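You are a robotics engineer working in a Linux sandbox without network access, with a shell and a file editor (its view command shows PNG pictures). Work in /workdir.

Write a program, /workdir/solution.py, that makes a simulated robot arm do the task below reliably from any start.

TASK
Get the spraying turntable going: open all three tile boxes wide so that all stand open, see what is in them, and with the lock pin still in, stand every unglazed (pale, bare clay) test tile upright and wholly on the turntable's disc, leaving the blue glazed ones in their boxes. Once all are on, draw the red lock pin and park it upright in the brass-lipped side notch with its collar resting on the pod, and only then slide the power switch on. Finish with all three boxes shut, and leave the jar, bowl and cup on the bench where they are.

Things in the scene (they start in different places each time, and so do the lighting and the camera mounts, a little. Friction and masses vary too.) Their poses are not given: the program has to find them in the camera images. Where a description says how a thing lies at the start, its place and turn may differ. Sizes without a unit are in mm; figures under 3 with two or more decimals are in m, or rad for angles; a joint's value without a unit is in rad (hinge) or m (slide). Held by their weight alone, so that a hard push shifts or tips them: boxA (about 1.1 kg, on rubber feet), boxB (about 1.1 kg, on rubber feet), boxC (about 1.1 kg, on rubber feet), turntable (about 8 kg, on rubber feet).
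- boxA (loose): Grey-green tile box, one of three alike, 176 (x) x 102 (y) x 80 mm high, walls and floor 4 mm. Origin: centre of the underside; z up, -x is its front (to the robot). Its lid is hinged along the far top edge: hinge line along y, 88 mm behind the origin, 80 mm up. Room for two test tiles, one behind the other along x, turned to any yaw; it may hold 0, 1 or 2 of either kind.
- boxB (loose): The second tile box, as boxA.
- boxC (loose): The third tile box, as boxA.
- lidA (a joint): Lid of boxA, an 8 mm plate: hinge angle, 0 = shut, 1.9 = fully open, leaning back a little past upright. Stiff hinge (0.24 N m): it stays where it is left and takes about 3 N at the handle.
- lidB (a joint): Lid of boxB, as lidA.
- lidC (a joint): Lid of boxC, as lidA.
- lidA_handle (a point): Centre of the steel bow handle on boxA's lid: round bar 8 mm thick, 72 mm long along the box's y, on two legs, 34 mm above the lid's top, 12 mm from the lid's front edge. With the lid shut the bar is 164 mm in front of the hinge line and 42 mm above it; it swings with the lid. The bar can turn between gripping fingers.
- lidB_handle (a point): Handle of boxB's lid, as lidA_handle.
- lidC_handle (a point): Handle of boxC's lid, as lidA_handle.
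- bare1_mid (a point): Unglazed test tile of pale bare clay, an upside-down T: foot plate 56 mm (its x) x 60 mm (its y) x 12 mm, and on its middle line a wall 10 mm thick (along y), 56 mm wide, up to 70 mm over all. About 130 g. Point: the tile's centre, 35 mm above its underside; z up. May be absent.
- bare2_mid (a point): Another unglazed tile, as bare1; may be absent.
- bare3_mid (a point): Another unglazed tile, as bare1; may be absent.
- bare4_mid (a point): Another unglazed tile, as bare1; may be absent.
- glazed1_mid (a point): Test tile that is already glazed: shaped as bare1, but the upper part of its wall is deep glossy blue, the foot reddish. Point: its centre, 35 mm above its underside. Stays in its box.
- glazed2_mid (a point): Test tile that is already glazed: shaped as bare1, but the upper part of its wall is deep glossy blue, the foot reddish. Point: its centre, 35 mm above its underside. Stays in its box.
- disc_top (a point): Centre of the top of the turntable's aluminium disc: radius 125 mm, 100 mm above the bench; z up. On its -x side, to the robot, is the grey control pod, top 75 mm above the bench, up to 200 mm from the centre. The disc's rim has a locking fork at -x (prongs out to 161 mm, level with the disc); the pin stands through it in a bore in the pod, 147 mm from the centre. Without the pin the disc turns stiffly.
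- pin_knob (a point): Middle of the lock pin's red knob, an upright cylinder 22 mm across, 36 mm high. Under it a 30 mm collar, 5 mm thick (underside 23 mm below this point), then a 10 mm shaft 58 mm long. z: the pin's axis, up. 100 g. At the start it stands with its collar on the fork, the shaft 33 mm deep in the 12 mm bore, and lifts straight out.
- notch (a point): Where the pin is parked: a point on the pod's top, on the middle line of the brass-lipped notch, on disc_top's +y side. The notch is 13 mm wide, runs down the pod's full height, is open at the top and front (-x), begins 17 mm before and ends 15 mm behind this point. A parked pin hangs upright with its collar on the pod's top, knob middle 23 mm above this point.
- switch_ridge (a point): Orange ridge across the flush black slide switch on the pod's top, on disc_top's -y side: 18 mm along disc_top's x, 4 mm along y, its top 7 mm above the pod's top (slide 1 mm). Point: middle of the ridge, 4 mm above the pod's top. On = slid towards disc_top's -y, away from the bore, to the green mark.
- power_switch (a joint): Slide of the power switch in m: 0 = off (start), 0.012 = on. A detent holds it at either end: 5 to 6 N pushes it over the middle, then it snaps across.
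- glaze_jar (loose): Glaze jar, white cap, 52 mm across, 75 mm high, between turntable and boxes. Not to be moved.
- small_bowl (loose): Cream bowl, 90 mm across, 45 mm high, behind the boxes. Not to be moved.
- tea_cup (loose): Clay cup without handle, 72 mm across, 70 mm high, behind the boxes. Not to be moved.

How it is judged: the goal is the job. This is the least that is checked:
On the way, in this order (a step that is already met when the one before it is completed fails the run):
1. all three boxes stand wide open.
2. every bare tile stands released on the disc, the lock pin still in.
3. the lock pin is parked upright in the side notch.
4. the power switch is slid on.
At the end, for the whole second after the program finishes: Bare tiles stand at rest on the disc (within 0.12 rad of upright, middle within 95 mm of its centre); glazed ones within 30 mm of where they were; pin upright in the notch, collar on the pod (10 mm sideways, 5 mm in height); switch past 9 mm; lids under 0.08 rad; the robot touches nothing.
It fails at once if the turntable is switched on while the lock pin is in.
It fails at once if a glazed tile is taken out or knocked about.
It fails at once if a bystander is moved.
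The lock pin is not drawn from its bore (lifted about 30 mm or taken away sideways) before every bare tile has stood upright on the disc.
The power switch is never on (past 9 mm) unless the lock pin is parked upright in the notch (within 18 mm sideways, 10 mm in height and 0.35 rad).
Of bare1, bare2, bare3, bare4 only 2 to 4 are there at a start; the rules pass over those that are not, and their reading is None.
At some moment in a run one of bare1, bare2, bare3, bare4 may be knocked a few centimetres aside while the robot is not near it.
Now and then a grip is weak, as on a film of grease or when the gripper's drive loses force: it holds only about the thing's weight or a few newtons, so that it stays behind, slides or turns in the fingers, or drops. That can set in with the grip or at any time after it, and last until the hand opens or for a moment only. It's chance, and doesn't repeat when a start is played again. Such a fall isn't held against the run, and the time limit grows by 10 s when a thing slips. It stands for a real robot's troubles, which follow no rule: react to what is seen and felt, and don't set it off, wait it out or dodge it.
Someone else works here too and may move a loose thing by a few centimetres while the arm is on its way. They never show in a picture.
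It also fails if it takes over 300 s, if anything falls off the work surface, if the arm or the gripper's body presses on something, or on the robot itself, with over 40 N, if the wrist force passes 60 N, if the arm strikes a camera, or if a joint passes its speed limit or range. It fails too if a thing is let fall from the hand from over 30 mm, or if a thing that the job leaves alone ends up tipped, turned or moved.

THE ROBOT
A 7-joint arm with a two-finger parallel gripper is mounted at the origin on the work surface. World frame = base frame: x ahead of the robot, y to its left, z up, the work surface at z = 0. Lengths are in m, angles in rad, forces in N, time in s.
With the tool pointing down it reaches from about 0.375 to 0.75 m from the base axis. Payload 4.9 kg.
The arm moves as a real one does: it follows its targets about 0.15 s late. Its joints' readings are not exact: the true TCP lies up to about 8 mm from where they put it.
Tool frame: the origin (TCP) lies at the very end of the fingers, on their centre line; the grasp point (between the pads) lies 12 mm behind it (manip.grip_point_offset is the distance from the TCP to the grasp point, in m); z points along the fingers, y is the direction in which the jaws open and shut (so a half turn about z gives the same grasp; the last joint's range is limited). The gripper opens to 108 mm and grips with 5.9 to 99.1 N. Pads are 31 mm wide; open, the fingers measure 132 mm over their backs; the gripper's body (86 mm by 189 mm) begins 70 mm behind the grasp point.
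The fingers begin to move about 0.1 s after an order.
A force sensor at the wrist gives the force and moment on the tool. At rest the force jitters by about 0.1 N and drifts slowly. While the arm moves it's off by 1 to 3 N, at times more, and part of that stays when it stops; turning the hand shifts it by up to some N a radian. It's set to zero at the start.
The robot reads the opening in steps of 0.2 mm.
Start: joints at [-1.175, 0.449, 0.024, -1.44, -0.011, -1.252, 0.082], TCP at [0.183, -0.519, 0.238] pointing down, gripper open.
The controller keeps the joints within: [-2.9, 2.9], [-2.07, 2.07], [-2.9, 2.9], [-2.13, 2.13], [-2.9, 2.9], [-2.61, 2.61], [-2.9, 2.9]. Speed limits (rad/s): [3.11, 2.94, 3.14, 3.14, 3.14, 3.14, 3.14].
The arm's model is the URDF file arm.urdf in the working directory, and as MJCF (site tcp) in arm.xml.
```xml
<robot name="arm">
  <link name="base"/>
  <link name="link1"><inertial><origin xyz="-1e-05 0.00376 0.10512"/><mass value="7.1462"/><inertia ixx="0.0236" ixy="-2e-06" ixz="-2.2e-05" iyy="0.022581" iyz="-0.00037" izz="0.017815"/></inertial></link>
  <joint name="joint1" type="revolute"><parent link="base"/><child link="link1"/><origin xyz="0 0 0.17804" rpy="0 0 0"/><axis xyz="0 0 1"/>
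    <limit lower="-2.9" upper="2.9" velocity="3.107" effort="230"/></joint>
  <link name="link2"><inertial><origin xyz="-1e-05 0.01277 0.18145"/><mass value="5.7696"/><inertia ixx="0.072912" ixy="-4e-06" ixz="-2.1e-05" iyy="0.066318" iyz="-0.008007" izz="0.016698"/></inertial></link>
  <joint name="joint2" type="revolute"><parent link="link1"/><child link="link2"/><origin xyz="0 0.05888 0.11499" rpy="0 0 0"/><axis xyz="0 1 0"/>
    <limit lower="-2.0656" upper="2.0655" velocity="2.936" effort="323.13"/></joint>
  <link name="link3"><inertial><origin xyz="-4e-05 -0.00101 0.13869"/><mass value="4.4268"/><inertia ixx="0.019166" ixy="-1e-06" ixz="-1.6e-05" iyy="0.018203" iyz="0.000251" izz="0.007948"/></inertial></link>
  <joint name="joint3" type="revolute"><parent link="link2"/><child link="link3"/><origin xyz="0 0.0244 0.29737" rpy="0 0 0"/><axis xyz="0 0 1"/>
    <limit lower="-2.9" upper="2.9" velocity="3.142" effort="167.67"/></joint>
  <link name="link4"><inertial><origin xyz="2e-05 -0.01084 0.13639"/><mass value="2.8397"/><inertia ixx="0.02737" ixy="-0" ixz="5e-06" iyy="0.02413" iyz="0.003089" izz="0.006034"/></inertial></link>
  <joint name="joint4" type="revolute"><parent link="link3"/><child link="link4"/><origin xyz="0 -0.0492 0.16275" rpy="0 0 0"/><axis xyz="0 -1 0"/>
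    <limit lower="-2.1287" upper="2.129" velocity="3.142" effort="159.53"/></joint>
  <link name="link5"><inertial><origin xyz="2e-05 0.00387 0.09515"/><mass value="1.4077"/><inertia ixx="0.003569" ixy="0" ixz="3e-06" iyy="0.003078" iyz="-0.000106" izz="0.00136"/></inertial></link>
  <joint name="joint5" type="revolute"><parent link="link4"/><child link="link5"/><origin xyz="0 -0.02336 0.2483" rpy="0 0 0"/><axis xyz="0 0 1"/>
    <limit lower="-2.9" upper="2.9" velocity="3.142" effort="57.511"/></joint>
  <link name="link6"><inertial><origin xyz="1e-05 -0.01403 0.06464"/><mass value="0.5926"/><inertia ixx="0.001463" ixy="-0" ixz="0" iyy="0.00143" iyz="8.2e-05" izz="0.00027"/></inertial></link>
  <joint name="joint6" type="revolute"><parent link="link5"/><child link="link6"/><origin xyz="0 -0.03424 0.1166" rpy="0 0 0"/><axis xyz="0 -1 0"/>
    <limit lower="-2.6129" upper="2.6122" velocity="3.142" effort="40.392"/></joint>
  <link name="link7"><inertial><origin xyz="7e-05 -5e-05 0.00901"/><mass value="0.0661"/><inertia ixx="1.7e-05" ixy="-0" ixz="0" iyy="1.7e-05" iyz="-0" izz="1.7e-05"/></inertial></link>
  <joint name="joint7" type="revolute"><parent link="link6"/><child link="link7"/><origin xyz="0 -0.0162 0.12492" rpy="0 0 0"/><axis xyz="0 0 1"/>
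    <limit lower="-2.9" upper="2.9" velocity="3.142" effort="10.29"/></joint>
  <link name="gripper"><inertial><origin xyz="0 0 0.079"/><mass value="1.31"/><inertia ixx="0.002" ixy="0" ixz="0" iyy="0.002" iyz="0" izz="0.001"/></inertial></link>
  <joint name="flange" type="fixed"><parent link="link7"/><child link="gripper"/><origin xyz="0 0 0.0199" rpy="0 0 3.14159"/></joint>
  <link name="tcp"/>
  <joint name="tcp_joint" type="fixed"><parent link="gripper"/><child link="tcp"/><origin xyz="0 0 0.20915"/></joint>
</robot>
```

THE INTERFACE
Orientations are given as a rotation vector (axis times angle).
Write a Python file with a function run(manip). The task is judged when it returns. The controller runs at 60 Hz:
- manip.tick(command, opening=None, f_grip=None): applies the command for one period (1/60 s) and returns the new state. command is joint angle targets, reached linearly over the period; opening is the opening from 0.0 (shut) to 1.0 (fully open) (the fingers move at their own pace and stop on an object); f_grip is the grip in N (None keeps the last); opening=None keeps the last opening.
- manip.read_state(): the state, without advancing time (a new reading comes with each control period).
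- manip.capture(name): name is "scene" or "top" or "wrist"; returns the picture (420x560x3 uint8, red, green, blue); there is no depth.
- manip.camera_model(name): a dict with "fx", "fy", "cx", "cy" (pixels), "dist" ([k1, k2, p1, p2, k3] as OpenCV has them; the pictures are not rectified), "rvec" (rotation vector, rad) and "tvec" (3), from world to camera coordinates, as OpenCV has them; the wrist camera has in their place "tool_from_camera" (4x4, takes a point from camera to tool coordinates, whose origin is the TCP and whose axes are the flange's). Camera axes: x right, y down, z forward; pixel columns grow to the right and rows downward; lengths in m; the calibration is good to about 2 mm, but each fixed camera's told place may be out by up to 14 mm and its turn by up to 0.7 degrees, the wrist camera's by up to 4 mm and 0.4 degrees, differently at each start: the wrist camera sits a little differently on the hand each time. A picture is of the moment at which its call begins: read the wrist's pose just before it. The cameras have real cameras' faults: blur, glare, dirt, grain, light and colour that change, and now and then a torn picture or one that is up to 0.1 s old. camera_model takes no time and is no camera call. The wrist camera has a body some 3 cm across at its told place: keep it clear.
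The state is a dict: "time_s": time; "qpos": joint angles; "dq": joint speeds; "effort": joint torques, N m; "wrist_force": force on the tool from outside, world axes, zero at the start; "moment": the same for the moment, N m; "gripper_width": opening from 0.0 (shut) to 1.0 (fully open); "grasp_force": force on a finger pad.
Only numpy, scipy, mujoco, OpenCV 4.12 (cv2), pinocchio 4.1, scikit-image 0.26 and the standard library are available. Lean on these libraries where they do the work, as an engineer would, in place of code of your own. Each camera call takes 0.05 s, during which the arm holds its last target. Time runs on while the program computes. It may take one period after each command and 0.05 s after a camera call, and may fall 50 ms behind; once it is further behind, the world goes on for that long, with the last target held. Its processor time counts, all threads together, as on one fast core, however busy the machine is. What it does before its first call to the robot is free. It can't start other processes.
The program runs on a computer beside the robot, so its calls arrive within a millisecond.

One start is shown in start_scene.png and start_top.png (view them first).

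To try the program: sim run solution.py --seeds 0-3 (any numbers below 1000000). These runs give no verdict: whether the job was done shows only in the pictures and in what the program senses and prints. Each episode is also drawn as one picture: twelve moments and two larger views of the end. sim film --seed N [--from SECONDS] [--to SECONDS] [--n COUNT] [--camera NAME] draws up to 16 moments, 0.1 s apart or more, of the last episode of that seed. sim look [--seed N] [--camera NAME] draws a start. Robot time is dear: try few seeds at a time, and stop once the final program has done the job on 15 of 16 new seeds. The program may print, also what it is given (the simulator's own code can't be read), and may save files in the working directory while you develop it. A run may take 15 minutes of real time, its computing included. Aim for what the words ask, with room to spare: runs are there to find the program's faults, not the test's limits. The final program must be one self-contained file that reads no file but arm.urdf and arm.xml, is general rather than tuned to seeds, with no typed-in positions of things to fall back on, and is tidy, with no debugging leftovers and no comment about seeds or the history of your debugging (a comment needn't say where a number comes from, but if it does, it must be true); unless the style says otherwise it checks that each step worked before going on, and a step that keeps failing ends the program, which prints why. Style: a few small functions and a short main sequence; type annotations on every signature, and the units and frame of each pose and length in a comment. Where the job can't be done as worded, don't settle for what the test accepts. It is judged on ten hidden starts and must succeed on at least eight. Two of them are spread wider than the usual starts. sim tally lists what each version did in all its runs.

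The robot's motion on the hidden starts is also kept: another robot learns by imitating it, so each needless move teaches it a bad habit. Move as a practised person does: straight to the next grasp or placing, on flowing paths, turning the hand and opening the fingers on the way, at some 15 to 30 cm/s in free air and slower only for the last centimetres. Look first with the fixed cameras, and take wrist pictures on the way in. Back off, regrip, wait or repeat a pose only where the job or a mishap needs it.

View /workdir/start_scene.png

View /workdir/start_top.png

```bash
cd /workdir; ls -la; cat arm.xml; sim --help; nproc; free -g; python3 -V
```

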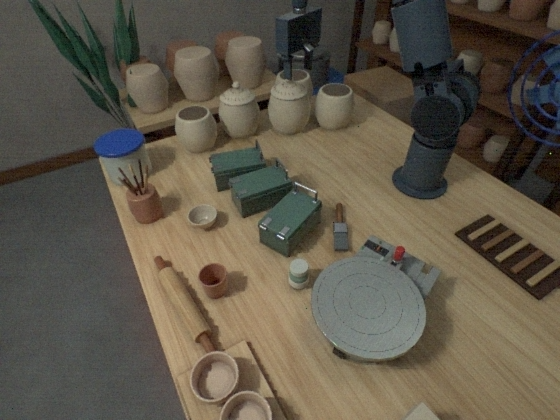

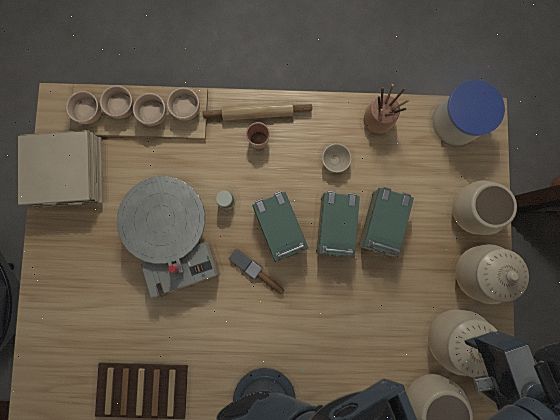

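```text
total 744
drwxr-xr-x  3 agent agent   4096 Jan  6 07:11 .
drwxr-xr-x 23 root  root    4096 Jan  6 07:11 ..
-rw-r--r--  1 agent agent   3480 Jan  1  1970 arm.urdf
-rw-r--r--  1 agent agent   2417 Jan  1  1970 arm.xml
drwxr-xr-x  2 agent agent   4096 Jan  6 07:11 pics
-rw-r--r--  1 agent agent 375295 Jan  1  1970 start_scene.png
-rw-r--r--  1 agent agent 363464 Jan  1  1970 start_top.png
<mujoco model="arm">
  <compiler angle="radian" eulerseq="XYZ"/>
  <worldbody>
    <body name="link1" pos="0 0 0.17804" euler="0 0 0">
      <joint name="joint1" axis="0 0 1" range="-2.9 2.9" armature="7.22"/>
      <inertial pos="-1e-05 0.00376 0.10512" mass="7.1462" fullinertia="0.0236 0.022581 0.017815 -2e-06 -2.2e-05 -0.00037"/>
      <body name="link2" pos="0 0.05888 0.11499" euler="0 0 0">
        <joint name="joint2" axis="0 1 0" range="-2.0656 2.0655" armature="12.1"/>
        <inertial pos="-1e-05 0.01277 0.18145" mass="5.7696" fullinertia="0.072912 0.066318 0.016698 -4e-06 -2.1e-05 -0.008007"/>
        <body name="link3" pos="0 0.0244 0.29737" euler="0 0 0">
          <joint name="joint3" axis="0 0 1" range="-2.9 2.9" armature="4.04"/>
          <inertial pos="-4e-05 -0.00101 0.13869" mass="4.4268" fullinertia="0.019166 0.018203 0.007948 -1e-06 -1.6e-05 0.000251"/>
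          <body name="link4" pos="0 -0.0492 0.16275" euler="0 0 0">
            <joint name="joint4" axis="0 -1 0" range="-2.1287 2.129" armature="2.44"/>
            <inertial pos="2e-05 -0.01084 0.13639" mass="2.8397" fullinertia="0.02737 0.02413 0.006034 -0 5e-06 0.003089"/>
            <body name="link5" pos="0 -0.02336 0.2483" euler="0 0 0">
              <joint name="joint5" axis="0 0 1" range="-2.9 2.9" armature="0.271"/>
              <inertial pos="2e-05 0.00387 0.09515" mass="1.4077" fullinertia="0.003569 0.003078 0.00136 0 3e-06 -0.000106"/>
              <body name="link6" pos="0 -0.03424 0.1166" euler="0 0 0">
                <joint name="joint6" axis="0 -1 0" range="-2.6129 2.6122" armature="0.267"/>
                <inertial pos="1e-05 -0.01403 0.06464" mass="0.5926" fullinertia="0.001463 0.00143 0.00027 -0 0 8.2e-05"/>
                <body name="link7" pos="0 -0.0162 0.12492" euler="0 0 0">
                  <joint name="joint7" axis="0 0 1" range="-2.9 2.9" armature="0.0297"/>
                  <inertial pos="7e-05 -5e-05 0.00901" mass="0.0661" fullinertia="1.7e-05 1.7e-05 1.7e-05 -0 0 -0"/>
                  <body name="gripper" pos="0 0 0.0199" euler="0 0 3.14159">
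                    <inertial pos="0 0 0.079" mass="1.31" diaginertia="0.002 0.002 0.001"/>
                    <site name="tcp" pos="0 0 0.20915"/>
                  </body>
                </body>
              </body>
            </body>
          </body>
        </body>
      </body>
    </body>
  </worldbody>
</mujoco>usage: sim [-h] {run,look,film,tally} ...

positional arguments:
  {run,look,film,tally}

options:
  -h, --help            show this help message and exit
4
               total        used        free      shared  buff/cache   available
Mem:               7           0           6           0           0           7
Swap:              0           0           0
Python 3.13.15
```

```bash
cd /workdir; for c in run look film tally; do sim $c --help; done; ls pics; sim tally; time sim look --seed 1
```

```text
usage: sim run [-h] [--seeds SEEDS] [--film] program

positional arguments:
  program

options:
  -h, --help     show this help message and exit
  --seeds SEEDS
  --film
usage: sim look [-h] [--seed SEED] [--camera CAMERA]

options:
  -h, --help       show this help message and exit
  --seed SEED
  --camera CAMERA
usage: sim film [-h] [--seed SEED] [--from START] [--to STOP] [--n N]
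                [--camera CAMERA]

options:
  -h, --help       show this help message and exit
  --seed SEED
  --from START
  --to STOP
  --n N
  --camera CAMERA
usage: sim tally [-h] [program]

positional arguments:
  program

options:
  -h, --help  show this help message and exit
no runs yet
picture: /workdir/pics/look_1.png

real	0m3.964s
user	0m0.044s
sys	0m0.005s
```

View /workdir/pics/look_1.png

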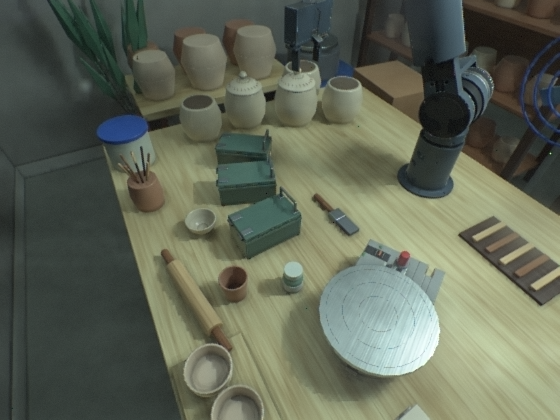

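```bash
cd /workdir; mkdir -p data dev; cat > dev/grab.py <<'E'
import numpy as np, pickle, time, os
def run(manip):
    d={'state':manip.read_state()}
    for c in ('scene','top','wrist'):
        d[c]=[manip.capture(c) for _ in range(3)]
        d[c+'_m']=manip.camera_model(c)
    n=len(os.listdir('/workdir/data'))
    pickle.dump(d,open('/workdir/data/start_%d.pkl'%time.time_ns(),'wb'))
    print(d['state']); 
    for c in ('scene','top','wrist'): print(c,d[c+'_m'])
    print([a for a in dir(manip) if not a.startswith('_')], manip.grip_point_offset)
E
time sim run dev/grab.py --seeds 0-3; ls -la data pics
```

```text
seed 0: ran (1.75 s)
  peaks (forces smoothed over 0.04 s; joint_speed as a share of its limit): {'wrist_N': 0.03, 'joint_speed': 0.0}
  printed:
    {'time_s': 0.0, 'qpos': array([-1.17480432,  0.449929  ,  0.02435695, -1.44056803, -0.01105322,
           -1.25234124,  0.08160822]), 'dq': array([-2.37401462e-03, -9.97033208e-04, -1.98276364e-03, -6.84639743e-05,
            1.08999251e-03,  3.86392648e-03,  4.24280928e-04]), 'effort': array([-3.78016017e-02, -4.00408134e+01, -2.07714380e+00,  1.48088022e+01,
           -8.65829669e-01,  7.69453602e-03,  3.63959838e-02]), 'wrist_force': array([0., 0., 0.]), 'moment': array([-0.00383758, -0.00248229, -0.00577232]), 'grasp_force': 0.0, 'gripper_width': 0.9989397321428571}
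    scene {'fx': 338.4675, 'fy': 337.91625, 'cx': 280.66375, 'cy': 210.34, 'dist': array([0., 0., 0., 0., 0.]), 'rvec': array([ 0.63403238,  2.68227952, -1.06964316]), 'tvec': array([ 0.49826793, -0.08705987,  1.20072857])}
    top {'fx': 403.42750000000007, 'fy': 403.2991666666667, 'cx': 281.775, 'cy': 209.22583333333333, 'dist': array([ 7.630e-03, -4.988e-02, -9.000e-05, -4.700e-04,  3.309e-02]), 'rvec': array([ 2.14489028, -2.17282923,  0.13511924]), 'tvec': array([-0.04376106,  0.57444361,  1.1803366 ])}
    wrist {'fx': 431.69875, 'fy': 431.69875, 'cx': 276.805, 'cy': 189.98749999999998, 'dist': array([0., 0., 0., 0., 0.]), 'tool_from_camera': array([[ 1.93781181e-03, -9.67592411e-01, -2.52509744e-01,
             7.72502788e-02],
           [ 9.99998059e-01,  1.96499057e-03,  1.44541316e-04,
            -8.69914592e-03],
           [ 3.56322186e-04, -2.52509534e-01,  9.67594341e-01,
            -1.89089475e-01],
           [ 0.00000000e+00,  0.00000000e+00,  0.00000000e+00,
             1.00000000e+00]])}
    ['MotionError', 'camera_model', 'capture', 'grip_point_offset', 'read_state', 'tick'] 0.0115
seed 1: ran (1.75 s)
  peaks (forces smoothed over 0.04 s; joint_speed as a share of its limit): {'wrist_N': 0.03, 'joint_speed': 0.0}
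  printed:
    {'time_s': 0.0, 'qpos': array([-1.17479908,  0.44993381,  0.02434963, -1.44057326, -0.01105173,
           -1.25232736,  0.08159785]), 'dq': array([-0.00202829, -0.00011902,  0.00252786,  0.00197681,  0.00138676,
            0.00206936,  0.00110161]), 'effort': array([-3.24835682e-02, -4.00012422e+01, -2.05812047e+00,  1.48559073e+01,
           -8.30580129e-01,  2.28926567e-02,  3.57764049e-02]), 'wrist_force': array([0., 0., 0.]), 'moment': array([ 0.00569619, -0.01303261,  0.00385583]), 'grasp_force': 0.0, 'gripper_width': 0.9989397321428571}
    scene {'fx': 338.4675, 'fy': 337.91625, 'cx': 280.66375, 'cy': 210.34, 'dist': array([0., 0., 0., 0., 0.]), 'rvec': array([ 0.66477962,  2.67250059, -1.07265153]), 'tvec': array([ 0.50098075, -0.11568289,  1.16236058])}
    top {'fx': 403.42750000000007, 'fy': 403.2991666666667, 'cx': 281.775, 'cy': 209.22583333333333, 'dist': array([ 7.630e-03, -4.988e-02, -9.000e-05, -4.700e-04,  3.309e-02]), 'rvec': array([ 2.12735872, -2.17104727,  0.13483187]), 'tvec': array([-0.01531924,  0.56061796,  1.19317945])}
    wrist {'fx': 431.69875, 'fy': 431.69875, 'cx': 276.805, 'cy': 189.98749999999998, 'dist': array([0., 0., 0., 0., 0.]), 'tool_from_camera': array([[ 1.93781181e-03, -9.67592411e-01, -2.52509744e-01,
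             7.72502908e-02],
           [ 9.99998059e-01,  1.96499057e-03,  1.44541316e-04,
            -8.69940176e-03],
           [ 3.56322186e-04, -2.52509534e-01,  9.67594341e-01,
            -1.89086328e-01],
           [ 0.00000000e+00,  0.00000000e+00,  0.00000000e+00,
             1.00000000e+00]])}
    ['MotionError', 'camera_model', 'capture', 'grip_point_offset', 'read_state', 'tick'] 0.0115
seed 2: ran (1.75 s)
  peaks (forces smoothed over 0.04 s; joint_speed as a share of its limit): {'wrist_N': 0.03, 'joint_speed': 0.0}
  printed:
    {'time_s': 0.0, 'qpos': array([-1.17479201,  0.44993399,  0.024353  , -1.44056852, -0.01105744,
           -1.25232315,  0.08160134]), 'dq': array([ 0.00146398,  0.00082427,  0.00139206, -0.00179205,  0.00109491,
            0.00086303,  0.0003708 ]), 'effort': array([-3.85154817e-02, -4.00375641e+01, -2.11726279e+00,  1.48083706e+01,
           -8.54988711e-01,  1.03801784e-02, -6.40654649e-03]), 'wrist_force': array([0., 0., 0.]), 'moment': array([ 0.00143457,  0.00748422, -0.00407619]), 'grasp_force': 0.0, 'gripper_width': 0.9989397321428571}
    scene {'fx': 338.4675, 'fy': 337.91625, 'cx': 280.66375, 'cy': 210.34, 'dist': array([0., 0., 0., 0., 0.]), 'rvec': array([ 0.67123416,  2.67754859, -1.10535522]), 'tvec': array([ 0.51658035, -0.11148044,  1.19442931])}
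    top {'fx': 403.42750000000007, 'fy': 403.2991666666667, 'cx': 281.775, 'cy': 209.22583333333333, 'dist': array([ 7.630e-03, -4.988e-02, -9.000e-05, -4.700e-04,  3.309e-02]), 'rvec': array([ 2.18027216, -2.14820056,  0.1678712 ]), 'tvec': array([-0.05753104,  0.57805675,  1.20458637])}
    wrist {'fx': 431.69875, 'fy': 431.69875, 'cx': 276.805, 'cy': 189.98749999999998, 'dist': array([0., 0., 0., 0., 0.]), 'tool_from_camera': array([[ 1.93781181e-03, -9.67592411e-01, -2.52509744e-01,
             7.72538028e-02],
           [ 9.99998059e-01,  1.96499057e-03,  1.44541316e-04,
            -8.69794266e-03],
           [ 3.56322186e-04, -2.52509534e-01,  9.67594341e-01,
            -1.89083541e-01],
           [ 0.00000000e+00,  0.00000000e+00,  0.00000000e+00,
             1.00000000e+00]])}
    ['MotionError', 'camera_model', 'capture', 'grip_point_offset', 'read_state', 'tick'] 0.0115
seed 3: ran (1.75 s)
  peaks (forces smoothed over 0.04 s; joint_speed as a share of its limit): {'wrist_N': 0.03, 'joint_speed': 0.0}
  printed:
    {'time_s': 0.0, 'qpos': array([-1.1747971 ,  0.44993304,  0.02434776, -1.44056912, -0.01104467,
           -1.25233012,  0.081603  ]), 'dq': array([ 2.29891007e-04,  1.29087342e-03, -4.91328120e-04, -1.24158455e-03,
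           -5.05039204e-05, -1.16372334e-03,  6.24883639e-05]), 'effort': array([ 1.65962068e-03, -4.00206658e+01, -2.09660309e+00,  1.47722321e+01,
           -8.56017491e-01,  3.33483072e-02,  4.40350876e-02]), 'wrist_force': array([0., 0., 0.]), 'moment': array([-0.00379106, -0.00527026, -0.00805914]), 'grasp_force': 0.0, 'gripper_width': 0.9989397321428571}
    scene {'fx': 338.4675, 'fy': 337.91625, 'cx': 280.66375, 'cy': 210.34, 'dist': array([0., 0., 0., 0., 0.]), 'rvec': array([ 0.66036466,  2.67921626, -1.09688804]), 'tvec': array([ 0.52316333, -0.10252288,  1.18838334])}
    top {'fx': 403.42750000000007, 'fy': 403.2991666666667, 'cx': 281.775, 'cy': 209.22583333333333, 'dist': array([ 7.630e-03, -4.988e-02, -9.000e-05, -4.700e-04,  3.309e-02]), 'rvec': array([ 2.19439714, -2.14349874,  0.10141076]), 'tvec': array([-0.04320849,  0.54904268,  1.22243838])}
    wrist {'fx': 431.69875, 'fy': 431.69875, 'cx': 276.805, 'cy': 189.98749999999998, 'dist': array([0., 0., 0., 0., 0.]), 'tool_from_camera': array([[ 1.93781181e-03, -9.67592411e-01, -2.52509744e-01,
             7.72515932e-02],
           [ 9.99998059e-01,  1.96499057e-03,  1.44541316e-04,
            -8.69867564e-03],
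           [ 3.56322186e-04, -2.52509534e-01,  9.67594341e-01,
            -1.89087426e-01],
           [ 0.00000000e+00,  0.00000000e+00,  0.00000000e+00,
             1.00000000e+00]])}
    ['MotionError', 'camera_model', 'capture', 'grip_point_offset', 'read_state', 'tick'] 0.0115
4 run
data:
total 24824
drwxr-xr-x 2 agent agent    4096 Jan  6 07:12 .
drwxr-xr-x 5 agent agent    4096 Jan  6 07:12 ..
-rw-r--r-- 1 agent agent 6352330 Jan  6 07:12 start_1799219538684687659.pkl
-rw-r--r-- 1 agent agent 6352330 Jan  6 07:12 start_1799219540067050375.pkl
-rw-r--r-- 1 agent agent 6352330 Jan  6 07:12 start_1799219540144512854.pkl
-rw-r--r-- 1 agent agent 6352330 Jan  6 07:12 start_1799219540195028902.pkl

pics:
total 324
drwxr-xr-x 2 agent agent   4096 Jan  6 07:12 .
drwxr-xr-x 5 agent agent   4096 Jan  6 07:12 ..
-rw-r--r-- 1 agent agent 321649 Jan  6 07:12 look_1.png

real	0m9.464s
user	0m0.027s
sys	0m0.004s
```

```bash
cd /workdir; sed -i '/print/d' dev/grab.py; sed -i "s/^    pickle.dump.*/    k='%.4f'%d['top_m']['tvec'][1]+'_%.4f'%d['top_m']['tvec'][2]; pickle.dump(d,open('\/workdir\/data\/start_%s.pkl'%k,'wb')); print(k)/; s/range(3)/range(2)/" dev/grab.py; rm data/*; sim run dev/grab.py --seeds 0-23 > dev/grab.log; python3 - <<'E'
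import re,os
t=open('/workdir/dev/grab.log').read()
for s,k in re.findall(r'seed (\d+): ran.*?printed:\s+(\S+)',t,re.S):
    os.rename(f'/workdir/data/start_{k}.pkl',f'/workdir/data/s{s}.pkl')
import pickle,cv2,numpy as np
D=[pickle.load(open(f'/workdir/data/s{s}.pkl','rb')) for s in range(24)]
for j in range(2):
  im=np.vstack([np.hstack([D[j*12+r*3+c]['top'][0][70:400] for c in range(3)]) for r in range(4)])
  cv2.imwrite(f'/workdir/pics/tops{j}.png',im[...,::-1])
d=D[0]
cv2.imwrite('/workdir/pics/a.png',cv2.resize(d['top'][0][150:320,100:440,::-1],None,fx=4.5,fy=4.5,interpolation=cv2.INTER_CUBIC))
cv2.imwrite('/workdir/pics/b.png',cv2.resize(d['scene'][0][130:380,180:460,::-1],None,fx=4.5,fy=4.5,interpolation=cv2.INTER_CUBIC))
cv2.imwrite('/workdir/pics/c.png',cv2.resize(d['wrist'][0][...,::-1],None,fx=2,fy=2,interpolation=cv2.INTER_CUBIC))
E
```

View /workdir/pics/tops0.png

View /workdir/pics/tops1.png

View /workdir/pics/a.png

View /workdir/pics/b.png

View /workdir/pics/c.png

```text
Traceback (most recent call last):
  File "<stdin>", line 4, in <module>
FileNotFoundError: [Errno 2] No such file or directory: '/workdir/data/start_0.5490_1.2224.pkl' -> '/workdir/data/s23.pkl'
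```

```text
The path /workdir/pics/tops0.png does not exist. Please provide a valid path.
```

```text
The path /workdir/pics/tops1.png does not exist. Please provide a valid path.
```

```text
The path /workdir/pics/a.png does not exist. Please provide a valid path.
```

```text
The path /workdir/pics/b.png does not exist. Please provide a valid path.
```

```text
The path /workdir/pics/c.png does not exist. Please provide a valid path.
```

```bash
cd /workdir; grep -A3 seed dev/grab.log | grep -v peaks | grep -v printed | paste - - | head -30; ls data
```

```text
seed 0: ran (1.6 s)	    0.5744_1.1803
seed 1: ran (1.6 s)	    0.5606_1.1932
seed 2: ran (1.6 s)	    0.5781_1.2046
seed 3: ran (1.6 s)	    0.5490_1.2224
seed 4: ran (1.6 s)	    0.5651_1.1920
seed 5: ran (1.6 s)	    0.5587_1.1875
seed 6: ran (1.6 s)	    0.5695_1.1989
seed 7: ran (1.6 s)	    0.5640_1.1749
seed 8: ran (1.6 s)	    0.5657_1.2036
seed 9: ran (1.6 s)	    0.5848_1.1972
seed 10: ran (1.6 s)	    0.5427_1.2271
seed 11: ran (1.6 s)	    0.5566_1.2120
seed 12: ran (1.6 s)	    0.5669_1.1896
seed 13: ran (1.6 s)	    0.5735_1.2142
seed 14: ran (1.6 s)	    0.5439_1.2130
seed 15: ran (1.6 s)	    0.5560_1.2123
seed 16: ran (1.6 s)	    0.5722_1.1987
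seed 17: ran (1.6 s)	    0.5445_1.2047
seed 18: ran (1.6 s)	    0.5481_1.2077
seed 19: ran (1.6 s)	    0.5838_1.1947
seed 20: ran (1.6 s)	    0.5530_1.2228
seed 21: ran (1.6 s)	    0.5897_1.1903
seed 22: ran (1.6 s)	    0.5614_1.1764
seed 23: ran (1.6 s)	    0.5490_1.2224
s0.pkl
s1.pkl
s10.pkl
s11.pkl
s12.pkl
s13.pkl
s14.pkl
s15.pkl
s16.pkl
s17.pkl
s18.pkl
s19.pkl
s2.pkl
s20.pkl
s21.pkl
s22.pkl
s3.pkl
s4.pkl
s5.pkl
s6.pkl
s7.pkl
s8.pkl
s9.pkl
```

```bash
cd /workdir; cp data/s3.pkl data/s23.pkl; python3 - <<'E'
import pickle,cv2,numpy as np
D=[pickle.load(open(f'/workdir/data/s{s}.pkl','rb')) for s in range(24)]
for j in range(2):
  im=np.vstack([np.hstack([D[j*12+r*3+c]['top'][0][70:400] for c in range(3)]) for r in range(4)])
  cv2.imwrite(f'/workdir/pics/tops{j}.png',im[...,::-1])
d=D[0]
cv2.imwrite('/workdir/pics/a.png',cv2.resize(d['top'][0][150:320,100:440,::-1],None,fx=4.5,fy=4.5,interpolation=cv2.INTER_CUBIC))
cv2.imwrite('/workdir/pics/b.png',cv2.resize(d['scene'][0][130:380,180:460,::-1],None,fx=4.5,fy=4.5,interpolation=cv2.INTER_CUBIC))
cv2.imwrite('/workdir/pics/c.png',cv2.resize(d['wrist'][0][...,::-1],None,fx=2,fy=2,interpolation=cv2.INTER_CUBIC))
for c in ('top','scene'):
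  m=d[c+'_m'];R=cv2.Rodrigues(m['rvec'])[0];print(c,-R.T@m['tvec'],R)
E
```

View /workdir/pics/tops0.png

View /workdir/pics/tops1.png

View /workdir/pics/a.png

View /workdir/pics/b.png

View /workdir/pics/c.png

```text
top [ 0.42475003 -0.04772243  1.24193597] [[-0.01301892 -0.99991445  0.00126617]
 [-0.99236761  0.01276534 -0.12265225]
 [ 0.1226256  -0.0028533  -0.9924489 ]]
scene [0.85735009 0.56523604 0.80190928] [[-0.89171854  0.45239968  0.01313669]
 [ 0.31921507  0.64924647 -0.69034829]
 [-0.3208423  -0.61140294 -0.72335791]]
```

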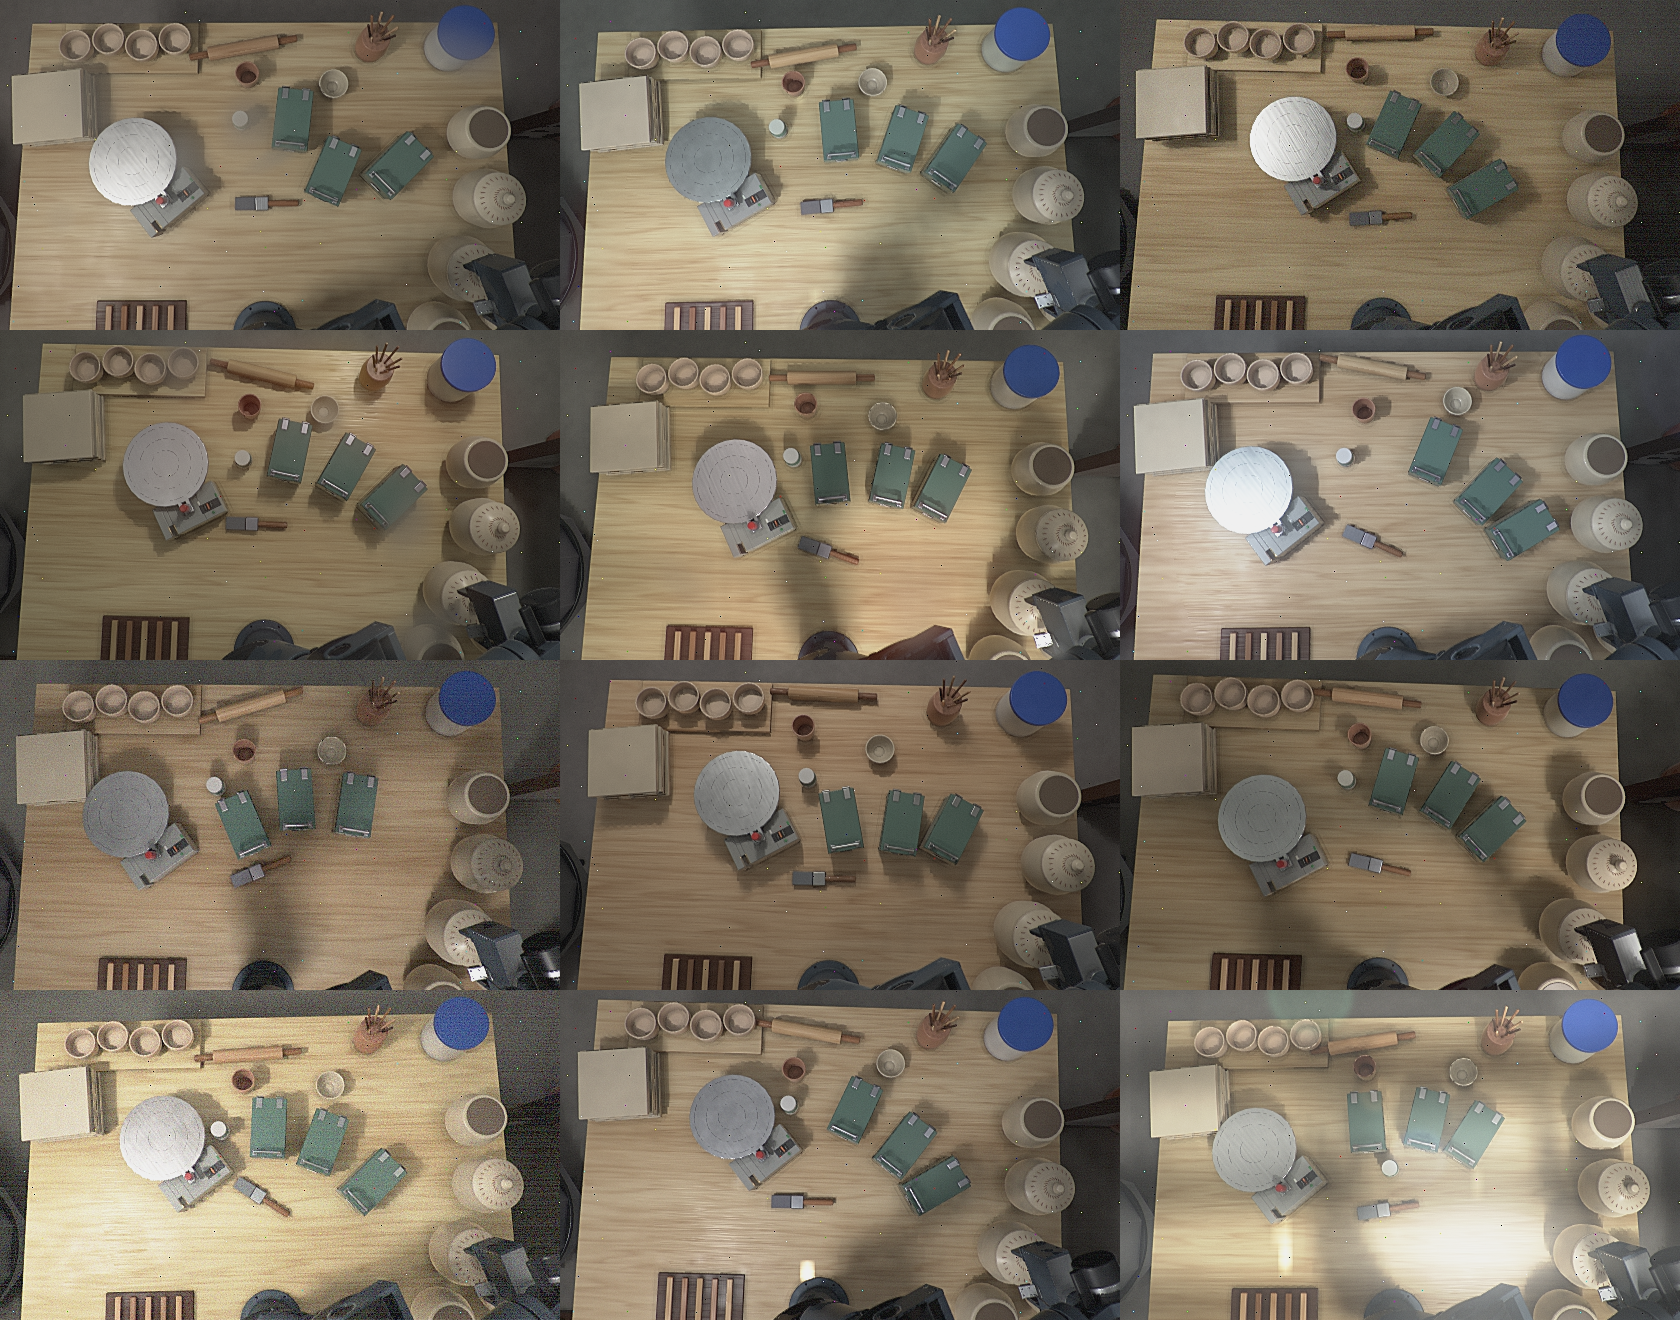

